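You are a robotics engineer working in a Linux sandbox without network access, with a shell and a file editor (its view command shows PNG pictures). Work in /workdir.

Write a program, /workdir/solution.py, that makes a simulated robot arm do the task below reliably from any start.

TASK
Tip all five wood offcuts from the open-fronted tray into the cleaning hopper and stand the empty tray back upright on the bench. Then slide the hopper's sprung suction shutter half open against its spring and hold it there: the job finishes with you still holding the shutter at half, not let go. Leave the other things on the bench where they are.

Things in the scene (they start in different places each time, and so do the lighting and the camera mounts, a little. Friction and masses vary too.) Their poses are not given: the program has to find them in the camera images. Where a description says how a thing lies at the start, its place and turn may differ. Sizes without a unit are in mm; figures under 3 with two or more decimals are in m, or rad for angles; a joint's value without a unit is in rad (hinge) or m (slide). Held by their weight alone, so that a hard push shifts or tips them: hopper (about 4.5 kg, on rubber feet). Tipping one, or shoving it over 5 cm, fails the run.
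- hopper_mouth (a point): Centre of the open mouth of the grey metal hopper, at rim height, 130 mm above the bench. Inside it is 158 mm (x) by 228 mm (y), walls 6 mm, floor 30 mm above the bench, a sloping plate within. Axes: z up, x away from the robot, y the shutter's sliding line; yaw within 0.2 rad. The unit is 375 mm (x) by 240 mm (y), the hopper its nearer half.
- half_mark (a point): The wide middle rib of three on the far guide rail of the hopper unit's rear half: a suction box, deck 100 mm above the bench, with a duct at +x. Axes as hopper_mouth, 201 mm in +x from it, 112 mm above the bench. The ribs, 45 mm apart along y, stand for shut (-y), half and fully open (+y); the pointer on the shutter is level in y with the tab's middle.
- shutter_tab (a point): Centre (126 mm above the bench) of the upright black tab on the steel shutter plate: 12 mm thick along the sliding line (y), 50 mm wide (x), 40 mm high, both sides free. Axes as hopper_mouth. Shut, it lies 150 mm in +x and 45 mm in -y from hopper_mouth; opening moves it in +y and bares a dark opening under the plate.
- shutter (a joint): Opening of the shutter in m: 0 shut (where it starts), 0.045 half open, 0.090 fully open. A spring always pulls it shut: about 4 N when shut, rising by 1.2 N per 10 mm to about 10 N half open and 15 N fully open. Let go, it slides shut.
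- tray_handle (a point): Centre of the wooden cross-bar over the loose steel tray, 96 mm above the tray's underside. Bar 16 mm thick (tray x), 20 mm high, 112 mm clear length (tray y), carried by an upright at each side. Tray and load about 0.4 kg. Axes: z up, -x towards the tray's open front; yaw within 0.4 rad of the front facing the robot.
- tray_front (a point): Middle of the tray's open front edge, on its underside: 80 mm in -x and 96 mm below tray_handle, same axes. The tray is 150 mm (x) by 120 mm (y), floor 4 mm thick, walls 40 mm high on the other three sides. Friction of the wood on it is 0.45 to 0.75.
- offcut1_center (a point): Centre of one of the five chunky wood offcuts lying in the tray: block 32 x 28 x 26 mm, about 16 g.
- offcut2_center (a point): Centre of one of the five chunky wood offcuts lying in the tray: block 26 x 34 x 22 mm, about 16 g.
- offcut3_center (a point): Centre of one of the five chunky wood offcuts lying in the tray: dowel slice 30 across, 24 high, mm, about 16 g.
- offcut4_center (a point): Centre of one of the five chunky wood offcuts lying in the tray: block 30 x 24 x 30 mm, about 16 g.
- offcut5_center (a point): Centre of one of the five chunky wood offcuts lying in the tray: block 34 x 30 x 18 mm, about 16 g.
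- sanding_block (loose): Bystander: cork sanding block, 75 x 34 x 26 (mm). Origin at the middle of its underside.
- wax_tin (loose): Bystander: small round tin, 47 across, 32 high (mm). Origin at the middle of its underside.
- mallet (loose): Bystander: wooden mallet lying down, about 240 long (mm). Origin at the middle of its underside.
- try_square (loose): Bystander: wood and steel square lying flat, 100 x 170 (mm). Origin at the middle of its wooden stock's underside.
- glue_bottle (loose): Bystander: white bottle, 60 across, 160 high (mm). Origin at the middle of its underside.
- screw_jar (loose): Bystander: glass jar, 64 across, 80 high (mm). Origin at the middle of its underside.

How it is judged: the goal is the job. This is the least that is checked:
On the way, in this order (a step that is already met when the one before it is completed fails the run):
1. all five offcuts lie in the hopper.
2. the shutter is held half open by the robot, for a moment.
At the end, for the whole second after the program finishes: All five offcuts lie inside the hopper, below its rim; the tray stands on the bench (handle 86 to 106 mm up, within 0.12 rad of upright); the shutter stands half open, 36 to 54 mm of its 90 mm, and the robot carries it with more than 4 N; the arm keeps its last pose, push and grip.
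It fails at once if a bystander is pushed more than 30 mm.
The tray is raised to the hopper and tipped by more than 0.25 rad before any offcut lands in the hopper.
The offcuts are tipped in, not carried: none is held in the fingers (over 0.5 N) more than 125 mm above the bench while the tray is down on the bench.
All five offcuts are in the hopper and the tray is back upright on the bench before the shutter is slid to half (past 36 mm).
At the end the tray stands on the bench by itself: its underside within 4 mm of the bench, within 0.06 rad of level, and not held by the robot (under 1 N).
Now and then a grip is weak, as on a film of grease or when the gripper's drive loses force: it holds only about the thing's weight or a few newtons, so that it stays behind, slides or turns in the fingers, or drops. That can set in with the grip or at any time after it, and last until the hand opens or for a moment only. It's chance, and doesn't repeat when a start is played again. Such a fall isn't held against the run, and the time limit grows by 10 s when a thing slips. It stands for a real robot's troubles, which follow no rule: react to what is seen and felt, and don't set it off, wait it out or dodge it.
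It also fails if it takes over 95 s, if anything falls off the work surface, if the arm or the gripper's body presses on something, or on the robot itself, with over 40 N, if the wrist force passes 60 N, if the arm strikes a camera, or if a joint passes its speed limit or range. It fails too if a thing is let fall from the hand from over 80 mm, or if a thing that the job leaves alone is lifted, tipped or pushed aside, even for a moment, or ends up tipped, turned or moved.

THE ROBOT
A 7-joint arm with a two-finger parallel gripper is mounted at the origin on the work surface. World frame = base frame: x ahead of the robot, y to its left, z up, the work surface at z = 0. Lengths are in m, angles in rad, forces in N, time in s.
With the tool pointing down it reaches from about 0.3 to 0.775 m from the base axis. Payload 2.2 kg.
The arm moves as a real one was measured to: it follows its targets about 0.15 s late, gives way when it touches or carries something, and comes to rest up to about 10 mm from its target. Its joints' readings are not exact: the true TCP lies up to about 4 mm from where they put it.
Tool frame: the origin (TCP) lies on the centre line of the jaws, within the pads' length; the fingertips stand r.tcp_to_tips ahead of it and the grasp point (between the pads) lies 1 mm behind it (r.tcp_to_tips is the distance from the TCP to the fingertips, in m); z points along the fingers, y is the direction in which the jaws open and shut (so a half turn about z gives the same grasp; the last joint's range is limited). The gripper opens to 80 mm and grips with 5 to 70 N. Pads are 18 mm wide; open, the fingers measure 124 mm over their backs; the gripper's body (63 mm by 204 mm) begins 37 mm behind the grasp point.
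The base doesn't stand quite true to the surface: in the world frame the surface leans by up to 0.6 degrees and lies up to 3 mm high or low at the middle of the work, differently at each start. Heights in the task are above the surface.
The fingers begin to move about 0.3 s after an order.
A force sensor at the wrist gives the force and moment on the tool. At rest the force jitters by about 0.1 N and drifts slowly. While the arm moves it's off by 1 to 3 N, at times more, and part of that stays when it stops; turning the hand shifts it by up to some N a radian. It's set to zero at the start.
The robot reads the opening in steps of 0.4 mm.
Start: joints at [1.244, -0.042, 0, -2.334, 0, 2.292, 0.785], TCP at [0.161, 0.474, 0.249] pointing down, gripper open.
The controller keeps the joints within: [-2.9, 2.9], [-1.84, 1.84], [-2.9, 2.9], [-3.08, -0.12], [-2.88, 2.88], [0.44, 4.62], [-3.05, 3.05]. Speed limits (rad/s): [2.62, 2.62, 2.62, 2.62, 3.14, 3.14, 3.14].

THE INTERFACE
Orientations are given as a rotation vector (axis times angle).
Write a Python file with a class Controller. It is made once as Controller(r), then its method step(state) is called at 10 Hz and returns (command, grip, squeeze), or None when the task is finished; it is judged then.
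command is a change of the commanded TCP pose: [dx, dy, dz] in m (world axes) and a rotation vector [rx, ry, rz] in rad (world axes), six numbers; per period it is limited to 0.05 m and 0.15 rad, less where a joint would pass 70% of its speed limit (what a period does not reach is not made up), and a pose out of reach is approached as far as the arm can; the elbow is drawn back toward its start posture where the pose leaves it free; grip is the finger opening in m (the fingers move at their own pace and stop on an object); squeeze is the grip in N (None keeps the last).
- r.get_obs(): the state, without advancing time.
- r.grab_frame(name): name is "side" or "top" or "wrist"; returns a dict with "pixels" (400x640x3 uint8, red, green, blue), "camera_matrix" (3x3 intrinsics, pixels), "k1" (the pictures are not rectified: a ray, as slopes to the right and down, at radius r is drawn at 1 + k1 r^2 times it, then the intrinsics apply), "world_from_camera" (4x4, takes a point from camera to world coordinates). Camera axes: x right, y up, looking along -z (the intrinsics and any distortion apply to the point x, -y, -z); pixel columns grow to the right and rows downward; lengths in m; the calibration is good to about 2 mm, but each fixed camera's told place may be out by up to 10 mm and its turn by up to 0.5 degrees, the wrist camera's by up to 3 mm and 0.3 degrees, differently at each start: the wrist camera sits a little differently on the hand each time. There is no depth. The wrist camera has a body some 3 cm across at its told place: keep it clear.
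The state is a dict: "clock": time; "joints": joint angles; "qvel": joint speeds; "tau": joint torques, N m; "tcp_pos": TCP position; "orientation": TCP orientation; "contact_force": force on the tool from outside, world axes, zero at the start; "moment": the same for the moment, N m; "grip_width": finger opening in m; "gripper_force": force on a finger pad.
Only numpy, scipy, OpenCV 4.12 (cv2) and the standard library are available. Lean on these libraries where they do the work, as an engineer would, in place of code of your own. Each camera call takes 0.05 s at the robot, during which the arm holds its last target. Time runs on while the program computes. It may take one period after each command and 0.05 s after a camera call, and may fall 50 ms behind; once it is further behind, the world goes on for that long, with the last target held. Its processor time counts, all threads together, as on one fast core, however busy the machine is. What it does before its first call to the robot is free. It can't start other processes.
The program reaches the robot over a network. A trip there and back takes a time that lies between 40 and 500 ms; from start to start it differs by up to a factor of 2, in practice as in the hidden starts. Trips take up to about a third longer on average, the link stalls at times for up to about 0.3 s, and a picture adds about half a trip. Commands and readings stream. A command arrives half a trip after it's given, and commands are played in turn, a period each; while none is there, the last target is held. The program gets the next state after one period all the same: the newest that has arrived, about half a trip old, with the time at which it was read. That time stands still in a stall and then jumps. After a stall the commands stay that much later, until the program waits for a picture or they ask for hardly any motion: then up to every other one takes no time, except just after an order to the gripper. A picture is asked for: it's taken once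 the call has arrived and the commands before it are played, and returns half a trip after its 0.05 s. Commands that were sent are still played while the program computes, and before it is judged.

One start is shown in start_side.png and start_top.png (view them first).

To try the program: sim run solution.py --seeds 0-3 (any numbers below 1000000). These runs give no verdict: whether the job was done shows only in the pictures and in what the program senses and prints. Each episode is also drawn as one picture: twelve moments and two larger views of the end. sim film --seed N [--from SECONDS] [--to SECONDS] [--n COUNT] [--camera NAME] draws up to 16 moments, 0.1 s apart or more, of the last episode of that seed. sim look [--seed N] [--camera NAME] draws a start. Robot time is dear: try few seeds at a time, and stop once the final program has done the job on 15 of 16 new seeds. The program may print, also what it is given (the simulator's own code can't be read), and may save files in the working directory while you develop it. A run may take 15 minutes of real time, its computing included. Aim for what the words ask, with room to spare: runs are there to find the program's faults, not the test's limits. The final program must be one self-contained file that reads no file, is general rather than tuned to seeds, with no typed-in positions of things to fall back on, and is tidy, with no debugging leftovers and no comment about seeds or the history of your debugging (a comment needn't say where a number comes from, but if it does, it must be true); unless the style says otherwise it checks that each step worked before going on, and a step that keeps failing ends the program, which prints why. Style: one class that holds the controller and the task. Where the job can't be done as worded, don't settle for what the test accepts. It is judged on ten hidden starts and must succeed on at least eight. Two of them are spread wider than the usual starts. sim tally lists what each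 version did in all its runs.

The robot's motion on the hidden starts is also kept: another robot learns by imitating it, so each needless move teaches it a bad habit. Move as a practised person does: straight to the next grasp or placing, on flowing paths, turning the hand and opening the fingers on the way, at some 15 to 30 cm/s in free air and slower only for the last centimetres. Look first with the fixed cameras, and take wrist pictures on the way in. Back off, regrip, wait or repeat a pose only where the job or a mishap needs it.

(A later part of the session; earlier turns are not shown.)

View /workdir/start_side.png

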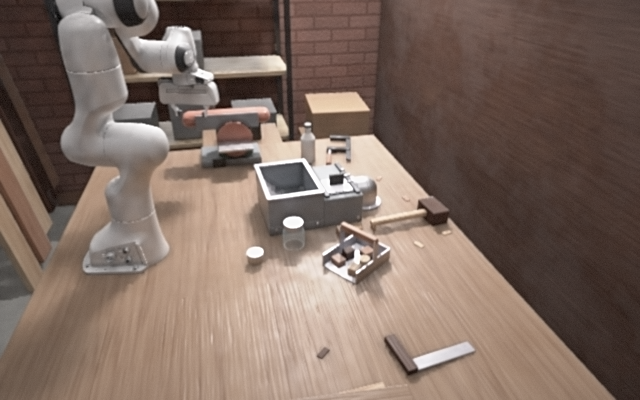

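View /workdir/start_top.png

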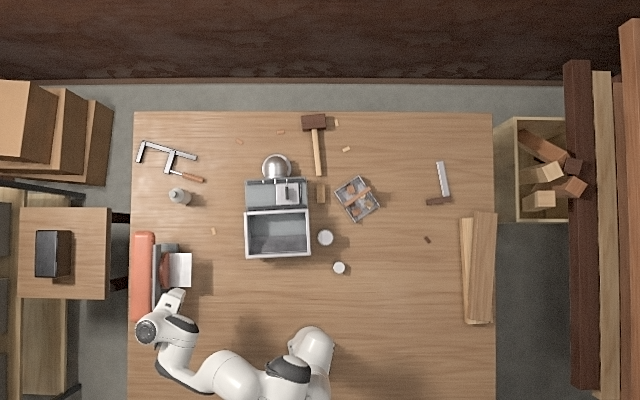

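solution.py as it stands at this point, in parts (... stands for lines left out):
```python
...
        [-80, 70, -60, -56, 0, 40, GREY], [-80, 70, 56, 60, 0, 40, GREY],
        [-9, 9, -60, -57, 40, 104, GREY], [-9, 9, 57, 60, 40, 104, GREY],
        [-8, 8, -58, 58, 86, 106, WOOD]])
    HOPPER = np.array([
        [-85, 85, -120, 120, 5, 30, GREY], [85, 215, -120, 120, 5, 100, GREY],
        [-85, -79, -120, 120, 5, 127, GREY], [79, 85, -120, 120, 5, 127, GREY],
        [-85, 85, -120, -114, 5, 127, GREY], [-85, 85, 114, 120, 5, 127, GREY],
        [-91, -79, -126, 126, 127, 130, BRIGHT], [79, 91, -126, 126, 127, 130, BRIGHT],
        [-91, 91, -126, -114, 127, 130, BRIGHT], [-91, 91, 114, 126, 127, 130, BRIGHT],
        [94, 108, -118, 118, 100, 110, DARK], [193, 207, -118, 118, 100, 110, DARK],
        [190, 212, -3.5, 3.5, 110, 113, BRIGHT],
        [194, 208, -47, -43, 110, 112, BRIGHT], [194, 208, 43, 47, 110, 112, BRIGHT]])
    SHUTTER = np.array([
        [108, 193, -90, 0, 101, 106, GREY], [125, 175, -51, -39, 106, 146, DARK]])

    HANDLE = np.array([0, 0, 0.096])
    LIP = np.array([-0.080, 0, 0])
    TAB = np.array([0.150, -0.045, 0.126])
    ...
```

```bash
cd /workdir; python3 - <<'E'
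s=open('solution.py').read()
a=s.index("    HOPPER = np.array([");b=s.index("    HANDLE =")
s=s[:a]+'''    HOPPER = np.array([
        [-85, 85, -120, 120, 5, 30, GREY], [85, 215, -120, 120, 5, 100, GREY],
        [-85, -79, -120, 120, 5, 128, GREY], [79, 85, -120, 120, 5, 128, GREY],
        [-85, 85, -120, -114, 5, 128, GREY], [-85, 85, 114, 120, 5, 128, GREY],
        [-88, -76, -123, 123, 128, 133, BRIGHT], [76, 88, -123, 123, 128, 133, BRIGHT],
        [-88, 88, -123, -111, 128, 133, BRIGHT], [-88, 88, 111, 123, 128, 133, BRIGHT],
        [92, 106, -112, 112, 100, 112, DARK], [194, 208, -112, 112, 100, 112, DARK],
        [112, 188, -100, -93, 100, 110, DARK], [190, 212, -3.5, 3.5, 112, 116, BRIGHT],
        [195, 207, -47, -43, 112, 115, BRIGHT], [195, 207, 43, 47, 112, 115, BRIGHT]])
    SHUTTER = np.array([
        [107, 193, -89, -1, 101, 106, GREY], [125, 175, -51, -39, 106, 146, DARK]])

'''+s[b:]
s+='''
    # ------------------------------------------------------------------ motion

    def send(self, goal, trim=False):
        """Command one period. With trim, the arm's offset from its recent path is worked off."""
        self.trail.append(goal)
        if trim:
            self.offset += 0.16 * np.clip(self.path_error(), -self.TRIM_LIMIT, self.TRIM_LIMIT)
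        target = goal + self.offset
        turn = (self.rotation(target) * self.rotation(self.target).inv()).as_rotvec()
        command = np.r_[target[:3] - self.target[:3], turn]
        self.goal, self.target = goal, target
        yield command, self.opening, self.squeeze
        if self.watch:
            self.watch()

    TRIM_LIMIT = np.array([0.008] * 3 + [0.04] * 3)
    METRIC = np.array([1, 1, 1, 0.2, 0.2, 0.2])

    def path_error(self):
        """From the hand to the nearest point of the path lately commanded, so that lag doesn't count."""
        trail = np.array(self.trail)
        gaps = np.linspace(trail[:-1], trail[1:], 12).reshape(-1, 6) - self.hand_pose()
        return gaps[np.linalg.norm(gaps * self.METRIC, axis=1).argmin()]

    def move(self, *poses, speed=0.28, turn=1.0, accel=0.7, gentle=(0, 0), until=None):
        """Flow along the spline that the poses shape, slowly within the gentle first and last stretch."""
        points = np.array([self.goal, *poses])
        degree = min(2, len(points) - 1)
        knots = np.r_[[0] * degree, np.linspace(0, 1, len(points) - degree + 1), [1] * degree]
        path = BSpline(knots, points, degree)(np.linspace(0, 1, 300))
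        steps = np.diff(path, axis=0)
        lengths = np.maximum(np.linalg.norm(steps[:, :3], axis=1),
                             np.linalg.norm(steps[:, 3:], axis=1) * speed / turn) + 1e-9
        done = np.cumsum(lengths) - lengths / 2
        pace = np.full(len(done), speed)
        for distance, slow in zip((done, lengths.sum() - done), gentle):
            squared = np.minimum(distance, self.CREEP ** 2 / (2 * accel) + np.maximum(distance - slow, 0))
            pace = np.minimum(pace, np.sqrt(2 * accel * (squared if slow else distance)))
        times = np.r_[0, np.cumsum(lengths / pace)]
        for now in np.linspace(0, times[-1], int(np.ceil(times[-1] / self.PERIOD)) + 1)[1:]:
            pose = np.array([np.interp(now, times, column) for column in path.T])
            slow = np.linalg.norm((pose - self.goal) * self.METRIC) < 0.012
            yield from self.send(pose, trim=slow)
            if until and until():
                return

    CREEP = 0.06

    def wait(self, seconds, until=None, trim=False):
        """Stay until the condition holds, at most so long; returns whether it did."""
        for _ in range(round(seconds / self.PERIOD)):
            if until and until():
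                return True
            yield from self.send(self.goal, trim)
        return bool(until and until())

    def arrive(self, tolerance, seconds=1.5):
        return (yield from self.wait(
            seconds, lambda: np.linalg.norm((self.goal - self.hand_pose())[:3]) < tolerance, trim=True))

    def close_on(self, thickness, squeeze):
        """Shut the fingers; returns whether they hold something of that thickness."""
        self.opening, self.squeeze = 0.0, squeeze
        yield from self.wait(2.0, lambda: self.state["grip_width"] < thickness + 0.004
                             and self.state["gripper_force"] > 0.5 * squeeze)
        return abs(self.state["grip_width"] - thickness) < 0.004

    def let_go(self, thickness):
        self.opening = self.READY
        yield from self.wait(1.5, lambda: self.state["grip_width"] > thickness + 0.006)

    READY = 0.05

    # -------------------------------------------------------------------- task

    def run(self):
        self.goal = self.target = self.hand_pose()
        self.offset = np.zeros(6)
        self.trail = deque([self.goal], maxlen=9)
        self.opening, self.squeeze, self.watch = self.READY, 60.0, None

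        top = self.picture("top")
        hopper, q1 = self.find_hopper(top)
        tray, q2 = self.find_tray(top, hopper)
        self.note("top", hopper, q1, tray, q2)
        handle = self.raised(tray, self.HANDLE[2])
        view = self.at_height(handle, 0.2)
        yield from self.move(self.at_height(self.goal + 0.7 * (view - self.goal), 0.27), view)
        seen, q = self.fit(self.picture("wrist"), self.TRAY, tray, (0.035, 0.1), self.NEAR_BENCH)
        self.note("tray", seen, q)
        hopper[:3] += (seen - tray)[:3]
        handle = np.r_[self.place(seen, self.HANDLE) - [0, 0, 0.002], seen[3], 0, 0]
        yield from self.move(self.raised(handle, 0.05), handle, gentle=(0, 0.015))
        yield from self.arrive(0.004)
        self.note("close")
        yield from self.close_on(self.BAR_THICKNESS, 60)
        self.note("lift")
        rest = self.hand_pose()
        def pour(tilt, lip_y, lip_z):
            tray = np.r_[self.place(hopper, [0, lip_y, lip_z]), hopper[3] - np.pi / 2, tilt, 0]
            tray[:3] = self.place(tray, self.HANDLE - self.LIP)
            return tray
        over = pour(0, -0.02, 0.175)
        up = self.at_height(handle, over[2])
        yield from self.move(up, self.raised(up + 0.4 * (over - up), 0.01), over, pour(0.3, -0.02, 0.16), gentle=(0.005, 0))
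        self.note("pour")
        yield from self.move(pour(0.6, -0.02, 0.145), pour(0.9, -0.02, 0.145), turn=0.55)
        yield from self.wait(0.5)
        self.picture("wrist")
        self.note("back")
        yield from self.move(pour(0.5, -0.02, 0.165), over, self.raised(up + 0.4 * (over - up), 0.01), up, self.raised(handle, 0.03), self.raised(handle, -0.002), gentle=(0, 0.015))
        yield from self.arrive(0.004)
        self.note("release")
        yield from self.let_go(self.BAR_THICKNESS)
        self.note("away")
        tab = np.r_[self.place(hopper, self.TAB), hopper[3] - np.pi / 2, 0, 0]
        view = self.at_height(tab, 0.21)
        up = self.at_height(handle, 0.22)
        yield from self.move(up, self.raised(up + 0.7 * (view - up), 0.01), view)
        hopper, q = self.fit(self.picture("wrist"), self.hopper_shape(0), hopper, (0.018, 0.05), self.NEAR_BENCH)
        self.note("hopper", hopper, q)
        tab = np.r_[self.place(hopper, self.TAB + [0, 0, 0.003]), hopper[3] - np.pi / 2, 0, 0]
        yield from self.move(self.raised(tab, 0.04), tab, gentle=(0, 0.015))
        yield from self.arrive(0.003)
        self.note("close")
        yield from self.close_on(self.TAB_THICKNESS, 50)
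        self.note("slide")
        half = tab.copy()
        half[:3] += self.rotation(hopper).apply([0, self.HALF_OPEN, 0])
        yield from self.move(half, speed=0.07)
        yield from self.arrive(0.002, 3)
        self.picture("wrist")
        self.note("end")
        yield from self.wait(1)
'''
open('solution.py','w').write(s)
E
cat > devtail.py <<'E'

import pickle as _pk, os as _os
_Base=Controller
class _R:
    def __init__(s,r,o): s.r=r;s.o=o;s.tcp_to_tips=r.tcp_to_tips
    def get_obs(s): return s.r.get_obs()
    def grab_frame(s,n):
        f=s.r.grab_frame(n);s.o.frames.append(dict(f,name=n,t=s.r.get_obs()['clock']));return f
class Controller(_Base):
    def __init__(s,r):
        s.frames=[];s.log=[];s.notes=[]
        _Base.__init__(s,_R(r,s))
    def note(s,*a):
        s.notes.append((s.state['clock'],len(s.frames),a))
        print('%.1f'%s.state['clock'],*[np.round(x,3) if isinstance(x,(float,np.ndarray)) else x for x in a])
    def step(s,st):
        c=_Base.step(s,st)
        s.log.append((st,s.goal.copy(),s.offset.copy(),s.hand_pose(),s.opening))
        if c is None or (len(s.log)%25==0 and _os.environ.get('X')):
            k=int(s.frames[0]['pixels'].sum())
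            _pk.dump((s.log,s.frames,s.notes),open(f'/workdir/data/r{k}.pkl','wb'));print('KEY',k)
        return c
np.set_printoptions(suppress=True,linewidth=200)
E
cat > go.sh <<'E'
#!/bin/bash
cd /workdir; cat solution.py devtail.py > dev.py; sim run dev.py --seeds $1 > last.log; cat last.log >> all.log; grep -v KEY last.log
python3 - <<'P'
import re,os
for blk in re.split(r'(?m)^(?=seed \d+: )',open('/workdir/last.log').read()):
    m=re.match(r'seed (\d+):',blk);k=re.search(r'KEY (\d+)',blk)
    if m and k: os.rename(f'/workdir/data/r{k[1]}.pkl',f'/workdir/data/run{m[1]}.pkl')
P
E
cat > pl.py <<'E'
import pickle,sys,numpy as np
np.set_printoptions(precision=1,suppress=True,linewidth=220)
log,fr,notes=pickle.load(open(f'data/run{sys.argv[1]}.pkl','rb'))
a,b=map(float,sys.argv[2:4]);k=int(sys.argv[4]) if len(sys.argv)>4 else 1
for st,g,o,h,op in log[::k]:
    if a<=st['clock']<=b: print('%.2f'%st['clock'],'g',(g*1000).round().astype(int),'e',((h-g)*1000).round().astype(int),'o',(o*1000).round().astype(int),'F',st['contact_force'],'M',st['moment']*100,'w %.1f/%.0f f %.0f'%(st['grip_width']*1000,op*1000,st['gripper_force']))
E
chmod +x go.sh; OMP_NUM_THREADS=1 python3 tv.py | tail -6; ./go.sh 0; python3 pl.py 0 3 99
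```

```text
0 [ 0.3833  0.2662  0.0099 -0.1912 -0.0184  0.0075] 0.7895927601809954 0.22289180755615234
1 [ 0.5762 -0.2566  0.0057  0.2658  0.0001 -0.0005] 0.8554913294797688 0.03809237480163574
2 [ 0.5769 -0.2573  0.0051  0.2652 -0.0003  0.    ] 0.7650602409638554 0.038116455078125
3 [ 0.3839  0.2632  0.0078 -0.1839 -0.0019  0.0042] 0.5481481481481482 0.11345076560974121
4 [ 0.3847  0.2636  0.0063 -0.1862  0.0017  0.0105] 0.5678670360110804 0.08865189552307129
5 [ 0.3858  0.2655  0.0081 -0.1889 -0.0005  0.0021] 0.7272727272727273 0.07328200340270996
seed 0: ran (27.51 s, 0.16 s of it while the program computed)
  peaks (forces smoothed over 0.04 s; joint_speed as a share of its limit): {'wrist_N': 11.42, 'joint_speed': 0.52}
  printed:
    0.0 top [ 0.386  0.268  0.    -0.199 -0.     0.   ] 0.928 [ 0.575 -0.257  0.     0.243 -0.    -0.   ] 0.885
    3.6 tray [ 0.577 -0.258  0.003  0.266 -0.    -0.   ] 0.767
    5.1 close
    5.9 lift
    8.8 pour
    10.9 back
    16.4 release
    16.9 away
    19.5 hopper [ 0.384  0.265  0.008 -0.19  -0.006  0.011] 0.627
    20.9 close
    21.8 slide
    24.8 end
seed 0 drawn, picture: /workdir/pics/film_42_0.png
1 run
3.01 g [ 533 -182  219  185    0    0] e [-59  84  21 -93   7   7] o [0 0 0 0 0 0] F [-3.  -2.1  0.7] M [-3.9  4.8  0.6] w 49.9/50 f 0
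3.10 g [ 546 -205  214  203    0    0] e [-60  87  24 -95   8   7] o [0 0 0 0 0 0] F [0.  1.7 0.9] M [-3.5  5.8  0.9] w 49.9/50 f 0
3.21 g [ 558 -227  209  220    0    0] e [-58  82  26 -92  12   2] o [0 0 0 0 0 0] F [-1.8 -1.   0.2] M [-1.2  6.3  0.3] w 49.9/50 f 0
3.32 g [ 567 -242  204  232    0    0] e [-51  71  26 -85  17  -7] o [0 0 0 0 0 0] F [ 0.3 -2.8 -0.2] M [-3.3  8.1  0. ] w 49.9/50 f 0
3.42 g [ 573 -252  201  240    0    0] e [-43  57  24 -73  21 -18] o [ 1  1 -1  4 -3  3] F [-3.  -0.7  1.4] M [-2.2  6.9 -0.4] w 49.9/50 f 0
3.52 g [ 575 -257  200  243    0    0] e [-32  39  19 -58  22 -28] o [ 2  2 -2  7 -7  7] F [ 0.   0.2 -1. ] M [-5.5  3.4 -0.3] w 49.9/50 f 0
3.60 g [ 575 -257  196  245    0    0] e [-22  24  16 -45  17 -32] o [ 3  3 -3 11 -9 12] F [-1.9 -0.5 -1.6] M [-7.6  2.6  0.1] w 49.9/50 f 0
3.96 g [ 576 -257  187  249    0    0] e [ -2   3   9 -13  -6 -19] o [ 3  3 -3 12 -8 15] F [-1.1  0.  -0.4] M [-1.5  1.3  0. ] w 49.9/50 f 0
4.07 g [ 576 -257  172  254    0    0] e [ -1   4  25 -16  -7 -15] o [ 3  3 -3 12 -8 15] F [-1.3 -0.3  1.1] M [-3.   2.1 -0.9] w 49.9/50 f 0
4.16 g [ 577 -258  152  260    0    0] e [ -1   6  44 -18  -6  -9] o [ 3  3 -3 12 -8 15] F [-1.1 -1.4  0.5] M [-0.2 -0.3 -0.6] w 49.9/50 f 0
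4.27 g [ 577 -258  133  263    0    0] e [ -3   8  55 -17 -12   2] o [ 3  3 -3 12 -8 15] F [-0.8 -0.9  1.6] M [-2.3 -1.8 -0.2] w 49.9/50 f 0
4.36 g [ 577 -258  119  265    0    0] e [ -6   9  57 -14 -24  15] o [ 3  3 -3 12 -8 15] F [-1.8 -0.   0.2] M [-1.8  4.3  0.5] w 49.9/50 f 0
4.46 g [ 577 -258  112  266    0    0] e [ -6   8  45  -8 -34  19] o [ 4  1 -3 12 -3 12] F [-0.4  0.7 -0.6] M [-5.3 -1.5 -0.1] w 49.9/50 f 0
4.56 g [ 577 -258  106  266    0    0] e [ -6   8  29  -3 -39  19] o [ 5  0 -3 12  3  9] F [-0.4  1.5 -1.7] M [-3.4 -2.5 -0.5] w 49.9/50 f 0
4.66 g [ 577 -258  101  266    0    0] e [ -6   7  18   0 -41  17] o [ 6 -1 -3 12 10  7] F [-1.  -0.8 -1.2] M [-2.8 -0.   0.4] w 49.9/50 f 0
4.76 g [ 577 -258   97  266    0    0] e [ -5   6  12   1 -36  14] o [ 7 -2 -3 12 15  4] F [-1.7 -0.5 -0.6] M [-2.2 -2.3  0.6] w 49.9/50 f 0
4.86 g [ 577 -258   97  266    0    0] e [ -3   5   8   1 -27  13] o [ 7 -3 -3 12 20  2] F [-1.  -0.5 -0.3] M [-4.2 -2.2 -0.2] w 49.9/50 f 0
4.97 g [ 577 -258   97  266    0    0] e [ -2   4   5   0 -17  13] o [ 7 -3 -3 12 22  0] F [-1.1 -0.1  0.5] M [-4.5  0.4 -0.3] w 49.9/50 f 0
5.06 g [ 577 -258   97  266    0    0] e [-1  3  2 -2 -9 13] o [ 7 -3 -3 12 22  0] F [-1.4 -0.5 -0.6] M [-5.2  2.1 -0.1] w 49.9/0 f 0
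5.17 g [ 577 -258   97  266    0    0] e [ 0  2 -1 -4 -1 14] o [ 7 -3 -3 12 22  0] F [-1.9 -1.1 -0.8] M [-5.9  3.6 -0.3] w 49.9/0 f 0
5.25 g [ 577 -258   97  266    0    0] e [ 1  2 -1 -5  5 14] o [ 7 -3 -3 12 22  0] F [-1.5 -1.   0.3] M [-7.   3.5  0.4] w 49.9/0 f 0
5.37 g [ 577 -258   97  266    0    0] e [ 2  2 -1 -6 11 17] o [ 7 -3 -3 12 22  0] F [-1.2 -0.1  0.2] M [-5.5  4.  -0.3] w 49.9/0 f 0
5.47 g [ 577 -258   97  266    0    0] e [ 3  2 -1 -3 12 18] o [ 7 -3 -3 12 22  0] F [-1.5 -0.1  0.1] M [-5.9  5.1 -0.4] w 49.1/0 f 0
5.57 g [ 577 -258   97  266    0    0] e [ 3  2 -2  1 13 18] o [ 7 -3 -3 12 22  0] F [-1.6 -0.4  0.3] M [-6.4  4.8  0.8] w 41.6/0 f 0
5.67 g [ 577 -258   97  266    0    0] e [ 3  2 -2  5 13 19] o [ 7 -3 -3 12 22  0] F [-1.3 -0.   0.5] M [-6.9  5.   0.5] w 31.8/0 f 0
5.77 g [ 577 -258   97  266    0    0] e [ 3  1 -2  9 13 19] o [ 7 -3 -3 12 22  0] F [-2.  -0.6  0.7] M [-14.4  27.6   0.8] w 21.9/0 f 0
5.87 g [ 577 -258  103  266    0    0] e [ 3  1 -8 13 13 19] o [ 7 -3 -2 10 20 -3] F [-2.6  0.3  2.2] M [ 1.  45.7 -2.6] w 15.5/0 f 60
5.96 g [ 577 -258  112  265    0    0] e [  3   0 -17  16  13  19] o [ 6 -4 -2  7 18 -6] F [-2.6  0.5  2.1] M [-2.6 44.4 -2. ] w 15.5/0 f 60
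6.07 g [ 577 -258  129  262    0    0] e [  4   0 -34  20  12  18] o [ 6 -4 -2  7 18 -6] F [-2.1  0.4  0.4] M [-1.4 32.2 -0.5] w 15.5/0 f 60
6.17 g [ 576 -256  152  254    0    0] e [  5  -2 -57  28  11  16] o [ 6 -4 -2  7 18 -6] F [-2.1  0.1 -4.1] M [-0.3 13.5  0.1] w 15.5/0 f 60
6.25 g [ 574 -252  180  237    0    0] e [  8  -7 -82  44  11  11] o [ 6 -4 -2  7 18 -6] F [-2.5 -0.3 -5.7] M [-4.3 14.3  0.4] w 15.5/0 f 60
6.36 g [ 571 -246  207  208    0    0] e [ 15 -14 -98  71  20  -3] o [ 6 -4 -2  7 18 -6] F [-1.5 -0.7 -6.4] M [-9.2  5.5  0.9] w 15.5/0 f 60
6.46 g [ 567 -236  233  162    0    0] e [  23  -24 -103  111   30  -11] o [ 6 -4 -2  7 18 -6] F [-1.2 -0.9 -6.9] M [-9.   5.7  0.8] w 15.5/0 f 60
6.57 g [ 560 -222  255   92    0    0] e [ 31 -36 -94 167  36 -10] o [ 6 -4 -2  7 18 -6] F [-2.9 -2.5 -5.4] M [-9.9  6.7  0. ] w 15.5/0 f 60
6.67 g [ 550 -202  271   -2    0    0] e [ 40 -51 -78 238  39  -5] o [ 6 -4 -2  7 18 -6] F [ 1.5 -1.4 -3.9] M [-12.8   5.2   1. ] w 15.5/0 f 60
6.77 g [ 540 -181  279 -102    0    0] e [ 46 -64 -56 300  40   1] o [ 6 -4 -2  7 18 -6] F [-0.8 -1.8 -3.7] M [-21.    4.6   1.2] w 15.5/0 f 60
6.86 g [ 529 -160  280 -201    0    0] e [ 51 -72 -36 350  37   7] o [ 6 -4 -2  7 18 -6] F [ 0.2 -2.2 -1.2] M [-23.7   6.5   1.7] w 15.5/0 f 60
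6.96 g [ 519 -140  281 -301    0    0] e [ 53 -74 -20 375  30  13] o [ 6 -4 -2  7 18 -6] F [-1.4 -1.3 -1.8] M [-16.8   3.5   1.3] w 15.5/0 f 60
7.05 g [ 509 -119  282 -401    0    0] e [ 54 -74 -11 394  23  16] o [ 6 -4 -2  7 18 -6] F [-0.3 -1.2 -1.5] M [-6.   1.7  0.6] w 15.5/0 f 60
7.16 g [ 499  -98  282 -500    0    0] e [ 52 -69  -9 392   9  18] o [ 6 -4 -2  7 18 -6] F [ 0.4  2.9 -0.7] M [-1.2 -0.6 -0.1] w 15.5/0 f 60
7.25 g [ 488  -77  282 -600    0    0] e [ 50 -70 -10 402  -6  17] o [ 6 -4 -2  7 18 -6] F [-1.2  1.3 -5.6] M [-2.9  1.   0.5] w 15.5/0 f 60
7.36 g [ 478  -56  282 -700    0    0] e [ 47 -68 -11 395 -21  12] o [ 6 -4 -2  7 18 -6] F [ 0.6 -0.1 -3.5] M [-5.8 -2.8 -0.1] w 15.5/0 f 60
7.47 g [ 468  -35  282 -799    0    0] e [ 46 -66 -10 387 -30   5] o [ 6 -4 -2  7 18 -6] F [-1.1  1.3 -4.3] M [-6.  -8.4 -0.6] w 15.5/0 f 60
7.56 g [ 458  -14  281 -899    0    0] e [ 46 -68  -9 395 -32  -2] o [ 6 -4 -2  7 18 -6] F [ 1.3  0.6 -3.8] M [ -7.3 -14.9  -1.3] w 15.9/0 f 34
7.67 g [ 447    7  281 -999    0    0] e [ 44 -65  -8 387 -34  -9] o [ 6 -4 -2  7 18 -6] F [-1.1  0.1 -5.9] M [ -2.3 -10.9  -0.6] w 15.5/0 f 60
7.76 g [  437    27   280 -1098     0     0] e [ 44 -67  -8 396 -33 -16] o [ 6 -4 -2  7 18 -6] F [-0.1  0.6 -3.2] M [ -1.  -12.9  -1.4] w 15.5/0 f 60
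7.85 g [  427    48   279 -1198     0     0] e [ 45 -69  -7 406 -29 -24] o [ 6 -4 -2  7 18 -6] F [ 1.9  0.  -3.7] M [ -0.5 -14.2  -1.8] w 15.5/0 f 60
7.97 g [  417    70   278 -1297     4     0] e [ 42 -66  -7 391 -25 -34] o [ 6 -4 -2  7 18 -6] F [ 1.  -0.1 -4. ] M [  2.  -15.6  -1.3] w 15.5/0 f 60
8.05 g [  407    91   278 -1396    14     0] e [ 43 -72  -7 410 -26 -42] o [ 6 -4 -2  7 18 -6] F [ 0.6  0.2 -5.8] M [  4.1 -16.2  -0.9] w 15.5/0 f 60
8.16 g [  397   114   277 -1494    32     0] e [ 41 -72  -7 403 -29 -49] o [ 6 -4 -2  7 18 -6] F [-0.3 -1.4 -4.3] M [  2.3 -17.9  -0.8] w 15.5/0 f 60
8.26 g [  388   137   277 -1589    62     0] e [ 40 -75  -7 400 -48 -51] o [ 6 -4 -2  7 18 -6] F [ 3.  -2.2 -4.6] M [  6.1 -17.2  -1.4] w 15.5/0 f 60
8.35 g [  380   160   277 -1676   111     0] e [ 38 -78  -8 397 -84 -50] o [ 6 -4 -2  7 18 -6] F [-0.1 -3.5 -3.1] M [  7.4 -15.9  -2. ] w 15.5/0 f 60
8.46 g [  375   180   277 -1738   178     0] e [  33  -74   -9  353 -130  -45] o [ 6 -4 -2  7 18 -6] F [ 0.2 -1.7 -3.6] M [  8.2 -13.7  -1.5] w 15.5/0 f 60
8.55 g [  374   192   278 -1763   240     0] e [  26  -64  -10  290 -172  -35] o [ 6 -4 -2  7 18 -6] F [ 2.2 -3.3 -5. ] M [  8.8 -10.6  -2.1] w 15.5/0 f 60
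8.66 g [  374   197   279 -1769   282     0] e [  15  -42  -12  195 -188  -23] o [ 6 -5 -1  1 17 -2] F [ 2.3 -4.5 -6.6] M [ 40.8 -18.8  -3.3] w 15.5/0 f 60
8.76 g [  374   199   279 -1770   300     0] e [   4  -24  -11  122 -158  -15] o [ 6 -6  1 -6 17  0] F [ 3.3 -0.1 -4.3] M [53.4 -0.3 -6.5] w 15.5/0 f 60
8.85 g [  375   200   279 -1770   309     0] e [  -3  -12   -7   76 -114   -5] o [  6  -7   2 -12  17   1] F [-0.7  0.  -5.5] M [66.4  2.  -7.4] w 15.5/0 f 60
8.97 g [  375   203   278 -1770   331     0] e [ -4  -7  -4  38 -82   4] o [  7  -7   2 -17  17   1] F [ 0.5 -2.  -3. ] M [70.6 -7.6 -3.8] w 15.5/0 f 60
9.07 g [  376   207   278 -1770   365     0] e [ -1 -12  -3  18 -89   4] o [  6  -7   3 -20  16   0] F [ 1.4 -2.8 -3.9] M [ 60.5 -21.2  -0.9] w 15.5/0 f 60
9.16 g [  377   213   277 -1770   413     0] e [   0  -18   -2    6 -121    1] o [  6  -7   4 -21  15   0] F [ 2.5 -2.6 -3.9] M [ 64.8 -27.3   0.5] w 15.5/0 f 60
9.27 g [  378   219   276 -1770   466     0] e [   0  -24   -1   -3 -154   -1] o [  6  -7   4 -21  15   0] F [ 2.8 -3.3 -3.7] M [ 62.9 -28.    1.4] w 15.5/0 f 60
9.36 g [  380   226   275 -1770   520     0] e [  -1  -27    1   -6 -184   -1] o [  6  -7   4 -21  15   0] F [ 2.1 -2.5 -3.5] M [ 72.7 -28.5   1. ] w 15.5/0 f 60
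9.45 g [  381   232   274 -1770   573     0] e [  -3  -28    2   -7 -205    0] o [  6  -7   4 -21  15   0] F [ 1.9 -2.6 -2.7] M [ 80.4 -26.1  -0.5] w 15.5/0 f 60
9.56 g [  382   238   274 -1770   627     0] e [  -5  -28    3   -6 -211    1] o [  6  -7   4 -21  15   0] F [ 2.2 -2.6 -3.4] M [ 92.9 -25.9  -0.4] w 15.5/0 f 60
9.66 g [  384   245   273 -1770   680     0] e [  -6  -28    3   -5 -217   -1] o [  6  -7   4 -21  15   0] F [ 2.5 -3.2 -2.8] M [107.1 -29.7  -0.4] w 15.5/0 f 60
9.77 g [  385   251   272 -1770   734     0] e [  -5  -28    1   -4 -219   -4] o [  6  -7   4 -21  15   0] F [ 1.7 -2.1 -3.5] M [114.4 -34.7   0.9] w 15.5/0 f 60
9.87 g [  386   258   272 -1770   787     0] e [  -5  -29    0   -2 -223   -7] o [  6  -7   4 -21  15   0] F [ 1.5 -2.9 -4. ] M [123.8 -37.3   2.6] w 15.5/0 f 60
9.96 g [  387   264   271 -1770   835     0] e [  -5  -28    0    0 -224   -9] o [  6  -6   4 -21  14   1] F [ 0.9 -2.3 -4.5] M [134.4 -37.5   1.3] w 15.5/0 f 60
10.05 g [  388   268   271 -1770   869     0] e [  -5  -26    0    2 -212  -11] o [  6  -6   4 -21  14   3] F [ 1.6 -1.4 -4.1] M [145.5 -39.7   1.4] w 15.5/0 f 60
10.16 g [  389   270   271 -1770   891     0] e [  -4  -22   -1    4 -178  -14] o [  6  -6   5 -22  14   5] F [ 1.3 -1.3 -4.6] M [153.8 -42.    2. ] w 15.5/0 f 60
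10.27 g [  389   271   271 -1770   900     0] e [  -2  -17   -2    6 -134  -17] o [  5  -6   5 -23  14   8] F [ 0.8 -2.5 -4.2] M [163.3 -44.6   3.2] w 15.5/0 f 60
10.35 g [  389   271   271 -1770   900     0] e [  0 -13  -3   8 -98 -19] o [  5  -6   5 -23  14   8] F [ 1.9 -3.3 -4.5] M [172.  -45.8   2.2] w 15.5/0 f 60
10.46 g [  389   271   271 -1770   900     0] e [  1  -8  -4   9 -62 -21] o [  5  -6   5 -23  14   8] F [ 2.  -2.1 -4.3] M [179.8 -48.2   4.2] w 15.5/0 f 60
10.56 g [  389   271   271 -1770   900     0] e [  2  -6  -4   8 -41 -22] o [  5  -6   5 -23  14   8] F [ 2.  -2.3 -3.7] M [182.8 -49.2   4.7] w 15.5/0 f 60
10.65 g [  389   271   271 -1770   900     0] e [  3  -5  -4   4 -31 -19] o [  5  -6   5 -23  14   8] F [ 2.2 -2.7 -3.4] M [185.  -48.7   4. ] w 15.5/0 f 60
10.76 g [  389   271   271 -1770   900     0] e [  4  -5  -3  -4 -25 -11] o [  5  -6   5 -23  14   8] F [ 1.4 -3.1 -3.1] M [182.1 -48.2   3.5] w 15.5/0 f 60
10.86 g [  388   269   272 -1770   879     0] e [  5  -3  -3 -11   0  -3] o [  5  -6   6 -21  14   8] F [ 1.7 -2.9 -3.6] M [184.4 -48.6   4.8] w 15.5/0 f 60
11.15 g [  387   264   274 -1770   836     0] e [  7   2  -5 -24  52  14] o [  4  -5   6 -17  13   6] F [ 1.6 -2.6 -4.1] M [185.7 -46.2   4. ] w 15.5/0 f 60
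11.25 g [  386   256   277 -1770   768     0] e [  9  10  -8 -26 121  16] o [  4  -5   6 -17  13   6] F [ 1.6 -2.4 -3.7] M [188.3 -44.6   2.4] w 15.5/0 f 60
11.36 g [  384   245   280 -1770   677     0] e [ 12  20 -11 -31 212  20] o [  4  -5   6 -17  13   6] F [ 1.5 -2.4 -4.4] M [194.1 -50.4   5.3] w 15.5/0 f 60
11.43 g [  381   233   283 -1770   580     0] e [ 15  30 -12 -34 303  17] o [  4  -5   6 -17  13   6] F [ 1.9 -2.3 -5.1] M [186.2 -45.6   1.2] w 15.5/0 f 60
11.55 g [  379   222   285 -1770   482     0] e [ 18  36 -10 -35 355  10] o [  4  -5   6 -17  13   6] F [ 1.8 -1.7 -4.4] M [185.5 -49.7   2.9] w 15.5/0 f 60
11.65 g [  377   210   285 -1770   384     0] e [ 20  38  -5 -36 388   5] o [  4  -5   6 -17  13   6] F [ 2.7 -2.3 -2.3] M [166.4 -49.8   5.1] w 15.5/0 f 60
11.75 g [  374   199   284 -1770   286     0] e [ 21  38   2 -35 406   0] o [  4  -5   6 -17  13   6] F [ 2.5 -3.8 -2.9] M [152.5 -46.3   3.5] w 15.5/0 f 60
11.86 g [  373   187   281 -1760   190     0] e [ 20  37   8 -45 403  -6] o [  4  -5   6 -17  13   6] F [ 0.5 -3.7 -2.2] M [129.6 -44.3   3.7] w 15.5/0 f 60
11.96 g [  378   166   279 -1703   112     0] e [  13   43   11 -101  386  -11] o [  4  -5   6 -17  13   6] F [ 3.6 -3.3 -3.6] M [106.6 -40.1   2.7] w 15.5/0 f 60
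12.05 g [  385   143   278 -1618    63     0] e [   2   54   11 -184  346  -15] o [  4  -5   6 -17  13   6] F [ 1.8 -1.9 -4.6] M [ 91.2 -33.9  -0.2] w 15.5/0 f 60
12.14 g [  394   120   278 -1525    34     0] e [ -10   65    7 -270  288  -19] o [  4  -5   6 -17  13   6] F [ 2.1 -1.8 -4.3] M [ 89.6 -21.9  -7.2] w 15.5/0 f 60
12.25 g [  404    98   278 -1429    16     0] e [ -18   67    3 -331  213  -23] o [  4  -5   6 -17  13   6] F [ 1.3  0.3 -4. ] M [ 71.4 -14.8  -7.1] w 15.5/0 f 60
12.34 g [  413    77   278 -1331     6     0] e [ -24   66    1 -376  160  -26] o [  4  -5   6 -17  13   6] F [ 1.7 -1.  -3.6] M [ 42.5 -16.5  -3.2] w 15.5/0 f 60
12.45 g [  423    56   279 -1234     1     0] e [ -26   59    0 -391  109  -26] o [  4  -5   6 -17  13   6] F [-0.9 -2.4 -1.9] M [ 16.8 -15.4  -2.3] w 15.5/0 f 60
12.55 g [  433    35   280 -1136     0     0] e [ -28   57    0 -400   75  -24] o [  4  -5   6 -17  13   6] F [ 1.1 -0.8 -2.3] M [ 10.7 -12.6  -2.9] w 15.5/0 f 60
12.65 g [  443    15   280 -1038     0     0] e [ -31   57   -1 -402   53  -21] o [  4  -5   6 -17  13   6] F [ 1.9 -1.4 -2.8] M [  9.3 -13.4  -1.5] w 15.5/0 f 60
< truncated lines 117-146 >
...7] M [11.3 63.2 -0.3] w 15.5/0 f 60
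15.76 g [ 577 -258   95  266    0    0] e [ 3  0  6  6 13 14] o [  5  -4   4  15  22 -17] F [-1.5  0.2  3.6] M [22.2 58.8 -2.8] w 15.5/0 f 60
15.85 g [ 577 -258   95  266    0    0] e [ 3  0  6 11 13 12] o [  5  -4   3  13  20 -19] F [-1.8  0.4  3.9] M [28.7 51.9 -3.8] w 15.5/0 f 60
15.94 g [ 577 -258   95  266    0    0] e [ 4  0  6 15 12 11] o [  4  -4   2  11  18 -21] F [-1.9  0.6  4.4] M [36.  49.5 -3.5] w 15.5/0 f 60
16.06 g [ 577 -258   95  266    0    0] e [ 4  0  6 17 11  9] o [  4  -4   2   8  16 -22] F [-1.8  0.4  5.4] M [48.1 49.5 -4.5] w 15.5/0 f 60
16.14 g [ 577 -258   95  266    0    0] e [ 4  0  6 16  9  8] o [  3  -4   1   5  14 -24] F [-2.1  0.8  6. ] M [56.4 48.1 -2.3] w 15.5/0 f 60
16.25 g [ 577 -258   95  266    0    0] e [ 4  0  5 15  8  7] o [  2  -4   0   3  13 -25] F [-2.4  0.7  6.8] M [65.8 46.5  2.2] w 15.5/0 f 60
16.35 g [ 577 -258   95  266    0    0] e [ 4  0  5 15  7  6] o [  2  -4  -1   1  12 -26] F [-2.7  1.   7.7] M [74.2 45.   7.4] w 15.5/0 f 60
16.40 g [ 577 -258   95  266    0    0] e [ 4  0  5 14  6  6] o [  2  -4  -1   1  12 -26] F [-3.1  0.9  8. ] M [78.2 43.9  9.3] w 15.5/50 f 60
16.56 g [ 577 -258   95  266    0    0] e [ 4  0  5 13  5  4] o [  2  -4  -1   1  12 -26] F [-2.9  1.   9.1] M [87.  38.7 13.3] w 15.5/50 f 60
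16.65 g [ 577 -258   95  266    0    0] e [ 4  0  5 11  5  3] o [  2  -4  -1   1  12 -26] F [-2.5  1.1  9.6] M [88.4 34.5 12.8] w 15.5/50 f 60
16.75 g [ 577 -258   95  266    0    0] e [ 4  0  5 10  5  2] o [  2  -4  -1   1  12 -26] F [-2.6  1.3  9.5] M [89.9 34.5 12.4] w 15.5/50 f 60
16.84 g [ 577 -258   95  266    0    0] e [4 0 5 9 5 2] o [  2  -4  -1   1  12 -26] F [-1.1 -0.2  4.3] M [13.2 19.   2.8] w 15.9/50 f 23
16.95 g [ 577 -258  101  266    0    0] e [ 1 -1 -3  7  1 -1] o [  2  -4  -1  -1  12 -26] F [-1.5 -0.7 -0.2] M [-4.   6.6  1.3] w 23.4/50 f 0
17.06 g [ 577 -258  112  262    0    0] e [ -1  -1 -17  10   0  -3] o [  2  -4  -1  -2  12 -25] F [-1.5 -0.2  0.2] M [-2.1  8.1  0.3] w 34.0/50 f 0
17.14 g [ 577 -255  131  249    0    0] e [  0  -4 -36  23   0  -4] o [  2  -4  -1  -2  12 -25] F [-1.2  0.4  0.5] M [-2.1  5.2  0.3] w 42.0/50 f 0
17.25 g [ 576 -246  155  211    0    0] e [  1 -13 -59  60   2  -6] o [  2  -4  -1  -2  12 -25] F [-2.1 -0.  -0.5] M [-1.8  9.5  0.9] w 49.1/50 f 0
17.35 g [ 574 -231  178  141    0    0] e [  6 -29 -77 127   8 -13] o [  2  -4  -1  -2  12 -25] F [-1.7 -0.4 -2.4] M [-2.5 11.2  0.7] w 49.9/50 f 0
17.46 g [ 572 -210  196   47    0    0] e [ 13 -50 -78 211  24 -25] o [  2  -4  -1  -2  12 -25] F [-1.2 -0.2 -2.6] M [-7.4  6.8  0.7] w 49.9/50 f 0
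17.55 g [ 569 -188  207  -53    0    0] e [ 19 -67 -68 287  33 -25] o [  2  -4  -1  -2  12 -25] F [-0.9  0.5 -2.8] M [-12.3   6.3   1.6] w 49.9/50 f 0
17.64 g [ 567 -166  214 -153    0    0] e [ 23 -79 -50 342  37 -20] o [  2  -4  -1  -2  12 -25] F [ 0.9  0.6 -0.6] M [-16.6   4.8   0.6] w 49.9/50 f 0
17.74 g [ 564 -144  218 -252    0    0] e [ 24 -80 -30 371  36 -12] o [  2  -4  -1  -2  12 -25] F [-2.  -1.8  1.1] M [-10.4   5.3   0.2] w 49.9/50 f 0
17.85 g [ 562 -122  221 -352    0    0] e [ 23 -74 -16 378  30  -5] o [  2  -4  -1  -2  12 -25] F [0.5 1.4 0.7] M [1.1 6.  0.4] w 49.9/50 f 0
17.94 g [ 559 -100  222 -451    0    0] e [ 22 -73 -11 393  25  -3] o [  2  -4  -1  -2  12 -25] F [-1.1  2.2  2.1] M [ 4.   5.7 -0.4] w 49.9/50 f 0
18.04 g [ 557  -77  222 -551    0    0] e [ 21 -73  -8 395  19  -3] o [  2  -4  -1  -2  12 -25] F [-1.5 -0.   0.5] M [ 1.3  4.  -0.3] w 49.9/50 f 0
18.15 g [ 554  -55  222 -651    0    0] e [ 19 -72  -7 387  14  -4] o [  2  -4  -1  -2  12 -25] F [-2.1 -0.3 -0.7] M [-1.2  2.4 -0.2] w 49.9/50 f 0
18.26 g [ 552  -33  221 -750    0    0] e [ 19 -70  -6 379  10  -4] o [  2  -4  -1  -2  12 -25] F [-0.3 -0.6 -0.5] M [-1.   0.7 -0.5] w 49.9/50 f 0
18.35 g [ 549  -11  221 -850    0    0] e [ 18 -71  -5 387   6  -5] o [  2  -4  -1  -2  12 -25] F [1.2 0.1 1.7] M [ 0.3 -0.7 -0.7] w 49.9/50 f 0
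18.38 g [ 547   11  221 -949    0    0] e [ 20 -88  -5 462   5  -5] o [  2  -4  -1  -2  12 -25] F [1.6 0.8 2.1] M [ 0.8 -1.9 -0.7] w 49.9/50 f 0
18.56 g [  544    33   220 -1049     0     0] e [ 17 -70  -4 388   1  -9] o [  2  -4  -1  -2  12 -25] F [-1.5  2.2  2.2] M [22.6 -1.2 -3.3] w 49.9/50 f 0
18.65 g [  542    55   219 -1149     0     0] e [ 17 -82  -3 433   1 -11] o [  2  -4  -1  -2  12 -25] F [ 0.3  0.3 -1.1] M [ 0.3 -5.3  1.5] w 49.9/50 f 0
18.75 g [  539    77   218 -1248     0     0] e [ 18 -93  -2 452  -1 -11] o [  2  -4  -1  -2  12 -25] F [ 1.2 -2.9  1.4] M [-17.5  -5.6  -0.5] w 49.9/50 f 0
18.85 g [  537    99   217 -1348     0     0] e [ 18 -93  -2 461  -3 -12] o [  2  -4  -1  -2  12 -25] F [ 0.2  0.7 -0.7] M [-8.2 -7.5 -1. ] w 49.9/50 f 0
18.93 g [  534   121   216 -1447     0     0] e [ 18 -94  -1 483  -5 -13] o [  2  -4  -1  -2  12 -25] F [ 2.   1.  -1.5] M [ 2.2 -7.5 -1.2] w 49.9/50 f 0
19.05 g [  532   143   214 -1547     0     0] e [ 17 -87   0 470  -6 -15] o [  2  -4  -1  -2  12 -25] F [ 0.6 -1.2  0.4] M [ 3.7 -8.3 -1.2] w 49.9/50 f 0
19.15 g [  529   163   213 -1639     0     0] e [ 16 -86   1 464  -6 -17] o [  2  -4  -1  -2  12 -25] F [ 0.4 -2.5  0.8] M [-0.7 -9.3 -1.1] w 49.9/50 f 0
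19.25 g [  528   178   211 -1707     0     0] e [ 14 -80   2 432  -5 -17] o [  2  -4  -1  -2  12 -25] F [-1.  -1.6  0.3] M [ -2.8 -12.6  -1.3] w 49.9/50 f 0
19.36 g [  527   188   210 -1751     0     0] e [ 11 -67   3 368  -4 -18] o [  2  -4  -1  -2  12 -25] F [ 1.5 -2.4 -2.7] M [ -3.5 -11.5  -2. ] w 49.9/50 f 0
19.46 g [  526   192   210 -1770     0     0] e [  6 -50   3 289  -3 -19] o [  2  -5  -1  -8  12 -22] F [ 0.6 -1.1 -0.5] M [ -0.1 -11.5  -2. ] w 49.9/50 f 0
19.53 g [  526   192   206 -1769     0     0] e [  2 -35   7 219  -2 -20] o [  2  -5  -1 -14  13 -19] F [ 0.4 -1.9 -0.2] M [ 2.8 -8.2 -3.4] w 49.9/50 f 0
19.90 g [  525   192   195 -1767     0     0] e [ -2  -3  14  17   2 -22] o [  3  -5  -1 -15  12 -16] F [ 1.  -2.6 -0.1] M [ -5.6 -13.1  -3.3] w 49.9/50 f 0
19.99 g [  524   191   178 -1764     0     0] e [ -1  -3  31   3   3 -22] o [  3  -5  -1 -15  12 -16] F [ 2.1 -2.4  0.3] M [ -5.5 -11.4  -2.8] w 49.9/50 f 0
20.08 g [  524   191   161 -1762     0     0] e [ -1  -3  47  -6   5 -25] o [  3  -5  -1 -15  12 -16] F [ 1.7 -2.4  0.1] M [ -4.1 -12.7  -2.4] w 49.9/50 f 0
20.19 g [  524   191   151 -1761     0     0] e [ -2  -4  49  -9  10 -33] o [  3  -5  -1 -14  11 -10] F [ 1.9 -2.4  2.2] M [ -4.9 -14.7  -2.3] w 49.9/50 f 0
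20.30 g [  524   190   145 -1761     0     0] e [ -3  -5  38 -11  13 -40] o [  4  -4  -1 -13   9  -4] F [ 2.  -1.8  0.8] M [ -4.  -15.6  -1.9] w 49.9/50 f 0
20.40 g [  524   190   139 -1761     0     0] e [ -4  -5  25 -11  14 -43] o [  5  -3  -1 -11   7   3] F [ 1.4 -2.3 -0.3] M [ -5.3 -12.9  -2.5] w 49.9/50 f 0
20.49 g [  524   190   135 -1761     0     0] e [ -3  -5  15 -12  12 -41] o [ 5 -2 -1 -9  5  9] F [ 0.6 -2.5 -1.4] M [ -4.6 -14.2  -1.9] w 49.9/50 f 0
20.59 g [  524   190   135 -1761     0     0] e [ -1  -4   7 -11   9 -35] o [ 5 -1 -1 -8  3 15] F [ 2.8 -2.6 -1.1] M [ -4.7 -15.5  -2.2] w 49.9/50 f 0
20.69 g [  524   190   135 -1761     0     0] e [  1  -3   4  -9   6 -28] o [ 5 -1 -1 -6  2 19] F [ 2.7 -2.3 -0.3] M [ -5.3 -15.5  -2.6] w 49.9/50 f 0
20.80 g [  524   190   135 -1761     0     0] e [  1  -2   2  -6   3 -21] o [ 5  0 -1 -5  2 22] F [ 1.8 -2.7  0.1] M [ -4.8 -12.1  -2.8] w 49.9/50 f 0
20.90 g [  524   190   135 -1761     0     0] e [  1  -1   1  -4   1 -15] o [ 5  0 -1 -5  2 22] F [ 1.9 -2.4 -0.5] M [ -5.4 -11.2  -2.3] w 49.9/0 f 0
21.00 g [  524   190   135 -1761     0     0] e [  2   0   1  -2   0 -10] o [ 5  0 -1 -5  2 22] F [ 1.4 -2.5  0.1] M [ -4.5 -11.4  -2.7] w 49.9/0 f 0
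21.08 g [  524   190   135 -1761     0     0] e [ 2  0  1 -1 -1 -7] o [ 5  0 -1 -5  2 22] F [ 1.9 -2.6  0.1] M [ -4.4 -10.4  -2.8] w 49.9/0 f 0
21.19 g [  524   190   135 -1761     0     0] e [ 2  0  1 -1 -1 -6] o [ 5  0 -1 -5  2 22] F [ 2.1 -2.4  0.2] M [ -4.9 -10.2  -3. ] w 49.9/0 f 0
21.29 g [  524   190   135 -1761     0     0] e [ 2  0  1 -1 -1 -5] o [ 5  0 -1 -5  2 22] F [ 2.1 -2.1 -0. ] M [ -5.  -10.1  -2.2] w 49.1/0 f 0
21.39 g [  524   190   135 -1761     0     0] e [ 2  0  1 -1 -1 -5] o [ 5  0 -1 -5  2 22] F [ 1.7 -2.3  0.2] M [-4.5 -9.8 -2.4] w 41.6/0 f 0
21.50 g [  524   190   135 -1761     0     0] e [ 2  0  1 -1 -1 -5] o [ 5  0 -1 -5  2 22] F [ 1.8 -2.2  0. ] M [-5.2 -9.3 -2.2] w 31.0/0 f 0
21.59 g [  524   190   135 -1761     0     0] e [ 2  0  1 -1 -1 -5] o [ 5  0 -1 -5  2 22] F [ 1.9 -2.4  0. ] M [ -4.4 -10.   -2. ] w 21.9/0 f 0
21.68 g [  524   190   135 -1761     0     0] e [ 2  0  1 -1  0 -5] o [ 5  0 -1 -5  2 22] F [ 1.8 -2.6  0.1] M [-15.6  -9.   -2.6] w 12.9/0 f 1
21.79 g [  524   194   135 -1761     0     0] e [ 1 -4  0 -1  0 -5] o [ 5  0 -1 -5  2 23] F [-2.  -3.8  5.8] M [-28.7  73.   -0.6] w 11.7/0 f 50
21.89 g [  525   200   135 -1761     0     0] e [  0 -10   0  -1   0  -5] o [ 4  0 -1 -5  2 24] F [-2.3 -3.8  5.6] M [-27.9  74.5  -1. ] w 11.7/0 f 50
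21.98 g [  527   206   135 -1761     0     0] e [ -1 -16   0  -1   0  -5] o [ 4  0 -1 -5  2 25] F [-2.  -4.7  6.1] M [-44.8  69.2  -1.2] w 11.7/0 f 50
22.09 g [  528   213   136 -1761     0     0] e [ -2 -22   0  -1   1  -4] o [ 4  0 -1 -5  2 25] F [-0.1 -7.   5.6] M [-87.5  32.   -0.1] w 11.7/0 f 50
22.15 g [  529   219   136 -1761     0     0] e [ -4 -28   0  -1   1  -3] o [ 4  0 -1 -4  1 26] F [ 3.4 -7.6 -1. ] M [-101.3  -43.7    0.7] w 11.7/0 f 50
22.15 g [  530   225   136 -1761     0     0] e [ -5 -34   0  -1   1  -3] o [ 3  0 -1 -4  1 26] F [ 3.4 -7.6 -1. ] M [-101.3  -43.7    0.7] w 11.7/0 f 50
22.39 g [  531   231   136 -1761     0     0] e [ -4 -31   0  -1   1   6] o [ 3  0 -1 -4  1 26] F [ 5.  -8.3 -1.2] M [-124.4  -50.4   -0.6] w 11.7/0 f 50
22.49 g [  532   235   136 -1761     0     0] e [ -4 -31   0  -1   1   7] o [ 3  0 -1 -4  1 24] F [ 4.1 -9.3 -0.3] M [-130.9  -25.1   -0.2] w 11.7/0 f 50
22.58 g [  532   235   136 -1761     0     0] e [ -4 -29   0  -1   0   9] o [ 2  0 -2 -4  1 23] F [  4.2 -10.2  -0.6] M [-144.9  -21.6    1. ] w 11.7/0 f 50
22.69 g [  532   235   136 -1761     0     0] e [ -3 -24   0  -1  -1  11] o [ 2  0 -2 -4  1 21] F [  4.4 -11.1   0.3] M [-162.1  -15.7    0.3] w 11.7/0 f 50
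22.80 g [  532   235   136 -1761     0     0] e [ -2 -17   0  -1  -2  15] o [ 2  0 -2 -3  1 19] F [  4.5 -10.9   0.1] M [-172.8   -7.4   -2.8] w 11.7/0 f 50
22.90 g [  532   235   136 -1761     0     0] e [ -1 -13   0  -1  -4  17] o [ 2  0 -2 -3  2 16] F [  3.8 -10.6   1.8] M [-182.6   17.8   -4.2] w 11.7/0 f 50
22.99 g [  532   235   136 -1761     0     0] e [  0 -11   0  -1  -4  17] o [ 1  0 -2 -3  3 13] F [  3.1 -11.    2. ] M [-184.9   28.1   -4.4] w 11.7/0 f 50
23.09 g [  532   235   136 -1761     0     0] e [  0 -11   0  -1  -4  17] o [ 1  1 -2 -3  3 11] F [  3.3 -10.8   1.9] M [-172.1   31.8   -3.9] w 11.7/0 f 50
23.20 g [  532   235   136 -1761     0     0] e [  0 -11   0  -1  -4  17] o [ 1  2 -2 -3  4  8] F [  3.6 -10.5   1.9] M [-165.    20.5   -4.2] w 11.7/0 f 50
23.29 g [  532   235   136 -1761     0     0] e [  0 -11   0  -1  -4  17] o [ 1  3 -2 -2  5  5] F [  4.1 -10.4   1.7] M [-164.9   13.7   -4. ] w 11.7/0 f 50
23.40 g [  532   235   136 -1761     0     0] e [  0 -11   0  -1  -3  16] o [ 1  5 -2 -2  5  3] F [  4.  -10.6   1.8] M [-163.4    8.5   -3.6] w 11.7/0 f 50
23.49 g [  532   235   136 -1761     0     0] e [  0 -11   0  -1  -2  15] o [ 1  6 -2 -2  5  0] F [  4.2 -10.7   1.7] M [-171.1    3.4   -3.6] w 11.7/0 f 50
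23.59 g [  532   235   136 -1761     0     0] e [  0 -11   0  -1  -1  13] o [ 1  7 -2 -2  6 -2] F [  4.2 -11.8   1.9] M [-182.7    0.7   -3.2] w 11.7/0 f 50
23.69 g [  532   235   136 -1761     0     0] e [  0 -11   0  -1   0  11] o [ 1  8 -2 -1  5 -4] F [  3.  -12.2   1.6] M [-181.7   -5.3   -5.7] w 11.7/0 f 50
23.78 g [  532   235   136 -1761     0     0] e [  0 -10   0   0   1  10] o [ 1 10 -2 -2  5 -5] F [  4.2 -11.7   2.1] M [-180.8   -9.7   -9.9] w 11.7/0 f 50
23.89 g [  532   235   136 -1761     0     0] e [ 0 -9  0  1  2  9] o [ 1 11 -2 -2  5 -7] F [  3.7 -12.    1.5] M [-180.3  -12.6  -11.3] w 11.7/0 f 50
24.00 g [  532   235   136 -1761     0     0] e [ 0 -7  0  1  3  8] o [ 1 12 -3 -2  5 -8] F [  3.2 -12.3   1.7] M [-180.9  -15.6  -12.2] w 11.7/0 f 50
24.06 g [  532   235   136 -1761     0     0] e [ 1 -7  0  1  3  7] o [ 1 13 -3 -2  4 -9] F [  3.4 -12.1   1.3] M [-182.3  -18.1  -12.3] w 11.7/0 f 50
24.06 g [  532   235   136 -1761     0     0] e [ 1 -7  0  1  3  7] o [  1  14  -3  -2   4 -10] F [  3.4 -12.1   1.3] M [-182.3  -18.1  -12.3] w 11.7/0 f 50
24.06 g [  532   235   136 -1761     0     0] e [ 1 -7  0  1  3  7] o [  1  15  -3  -2   3 -11] F [  3.4 -12.1   1.3] M [-182.3  -18.1  -12.3] w 11.7/0 f 50
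24.39 g [  532   235   136 -1761     0     0] e [ 1 -3  0  1  4  5] o [  1  16  -3  -3   3 -12] F [  3.5 -12.5   2. ] M [-185.1  -27.5  -12.7] w 11.7/0 f 50
24.49 g [  532   235   136 -1761     0     0] e [ 1 -3  0  1  4  5] o [  0  16  -3  -3   2 -13] F [  3.7 -12.9   1.9] M [-188.5  -29.4  -12.8] w 11.7/0 f 50
24.60 g [  532   235   136 -1761     0     0] e [ 1 -2  0  2  5  5] o [  0  17  -3  -3   1 -13] F [  3.9 -12.8   2.3] M [-189.4  -33.6  -13. ] w 11.7/0 f 50
24.70 g [  532   235   136 -1761     0     0] e [ 2 -1  0  2  5  4] o [  0  17  -3  -3   0 -14] F [  3.6 -12.9   1.7] M [-191.4  -36.9  -12.9] w 11.7/0 f 50
24.79 g [  532   235   136 -1761     0     0] e [ 2 -1  0  2  5  4] o [  0  17  -3  -3   0 -14] F [  3.6 -13.3   2.1] M [-192.7  -38.6  -13.3] w 11.7/0 f 50
25.21 g [  532   235   136 -1761     0     0] e [2 0 0 2 5 4] o [  0  17  -3  -3   0 -14] F [  4.3 -13.    2.5] M [-196.3  -46.9  -13.4] w 11.7/0 f 50
25.31 g [  532   235   136 -1761     0     0] e [2 0 0 2 5 4] o [  0  17  -3  -3   0 -14] F [  4.4 -13.2   2.5] M [-196.9  -46.6  -13.4] w 11.7/0 f 50
25.42 g [  532   235   136 -1761     0     0] e [2 0 0 2 5 4] o [  0  17  -3  -3   0 -14] F [  4.5 -13.1   2.2] M [-196.4  -48.2  -13. ] w 11.7/0 f 50
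25.51 g [  532   235   136 -1761     0     0] e [2 0 0 2 5 4] o [  0  17  -3  -3   0 -14] F [  4.5 -13.3   2.3] M [-196.9  -47.1  -13.1] w 11.7/0 f 50
25.61 g [  532   235   136 -1761     0     0] e [2 0 0 2 5 4] o [  0  17  -3  -3   0 -14] F [  4.6 -13.2   2.2] M [-196.5  -48.6  -13.3] w 11.7/0 f 50
25.72 g [  532   235   136 -1761     0     0] e [2 0 0 2 5 4] o [  0  17  -3  -3   0 -14] F [  4.1 -12.9   2. ] M [-196.2  -49.   -14.4] w 11.7/0 f 50
25.78 g [  532   235   136 -1761     0     0] e [2 0 0 2 5 4] o [  0  17  -3  -3   0 -14] F [  4.7 -13.    2.2] M [-196.9  -49.7  -13.7] w 11.7/0 f 50
25.78 g [  532   235   136 -1761     0     0] e [2 0 0 2 5 4] o [  0  17  -3  -3   0 -14] F [  4.7 -13.    2.2] M [-196.9  -49.7  -13.7] w 11.7/0 f 50
26.02 g [  532   235   136 -1761     0     0] e [2 0 0 2 5 4] o [  0  17  -3  -3   0 -14] F [  4.4 -13.2   2.2] M [-196.1  -48.   -14.3] w 11.7/0 f 50
26.11 g [  532   235   136 -1761     0     0] e [2 0 0 2 5 4] o [  0  17  -3  -3   0 -14] F [  4.5 -13.3   2.5] M [-195.4  -47.4  -14.1] w 11.7/0 f 50
```

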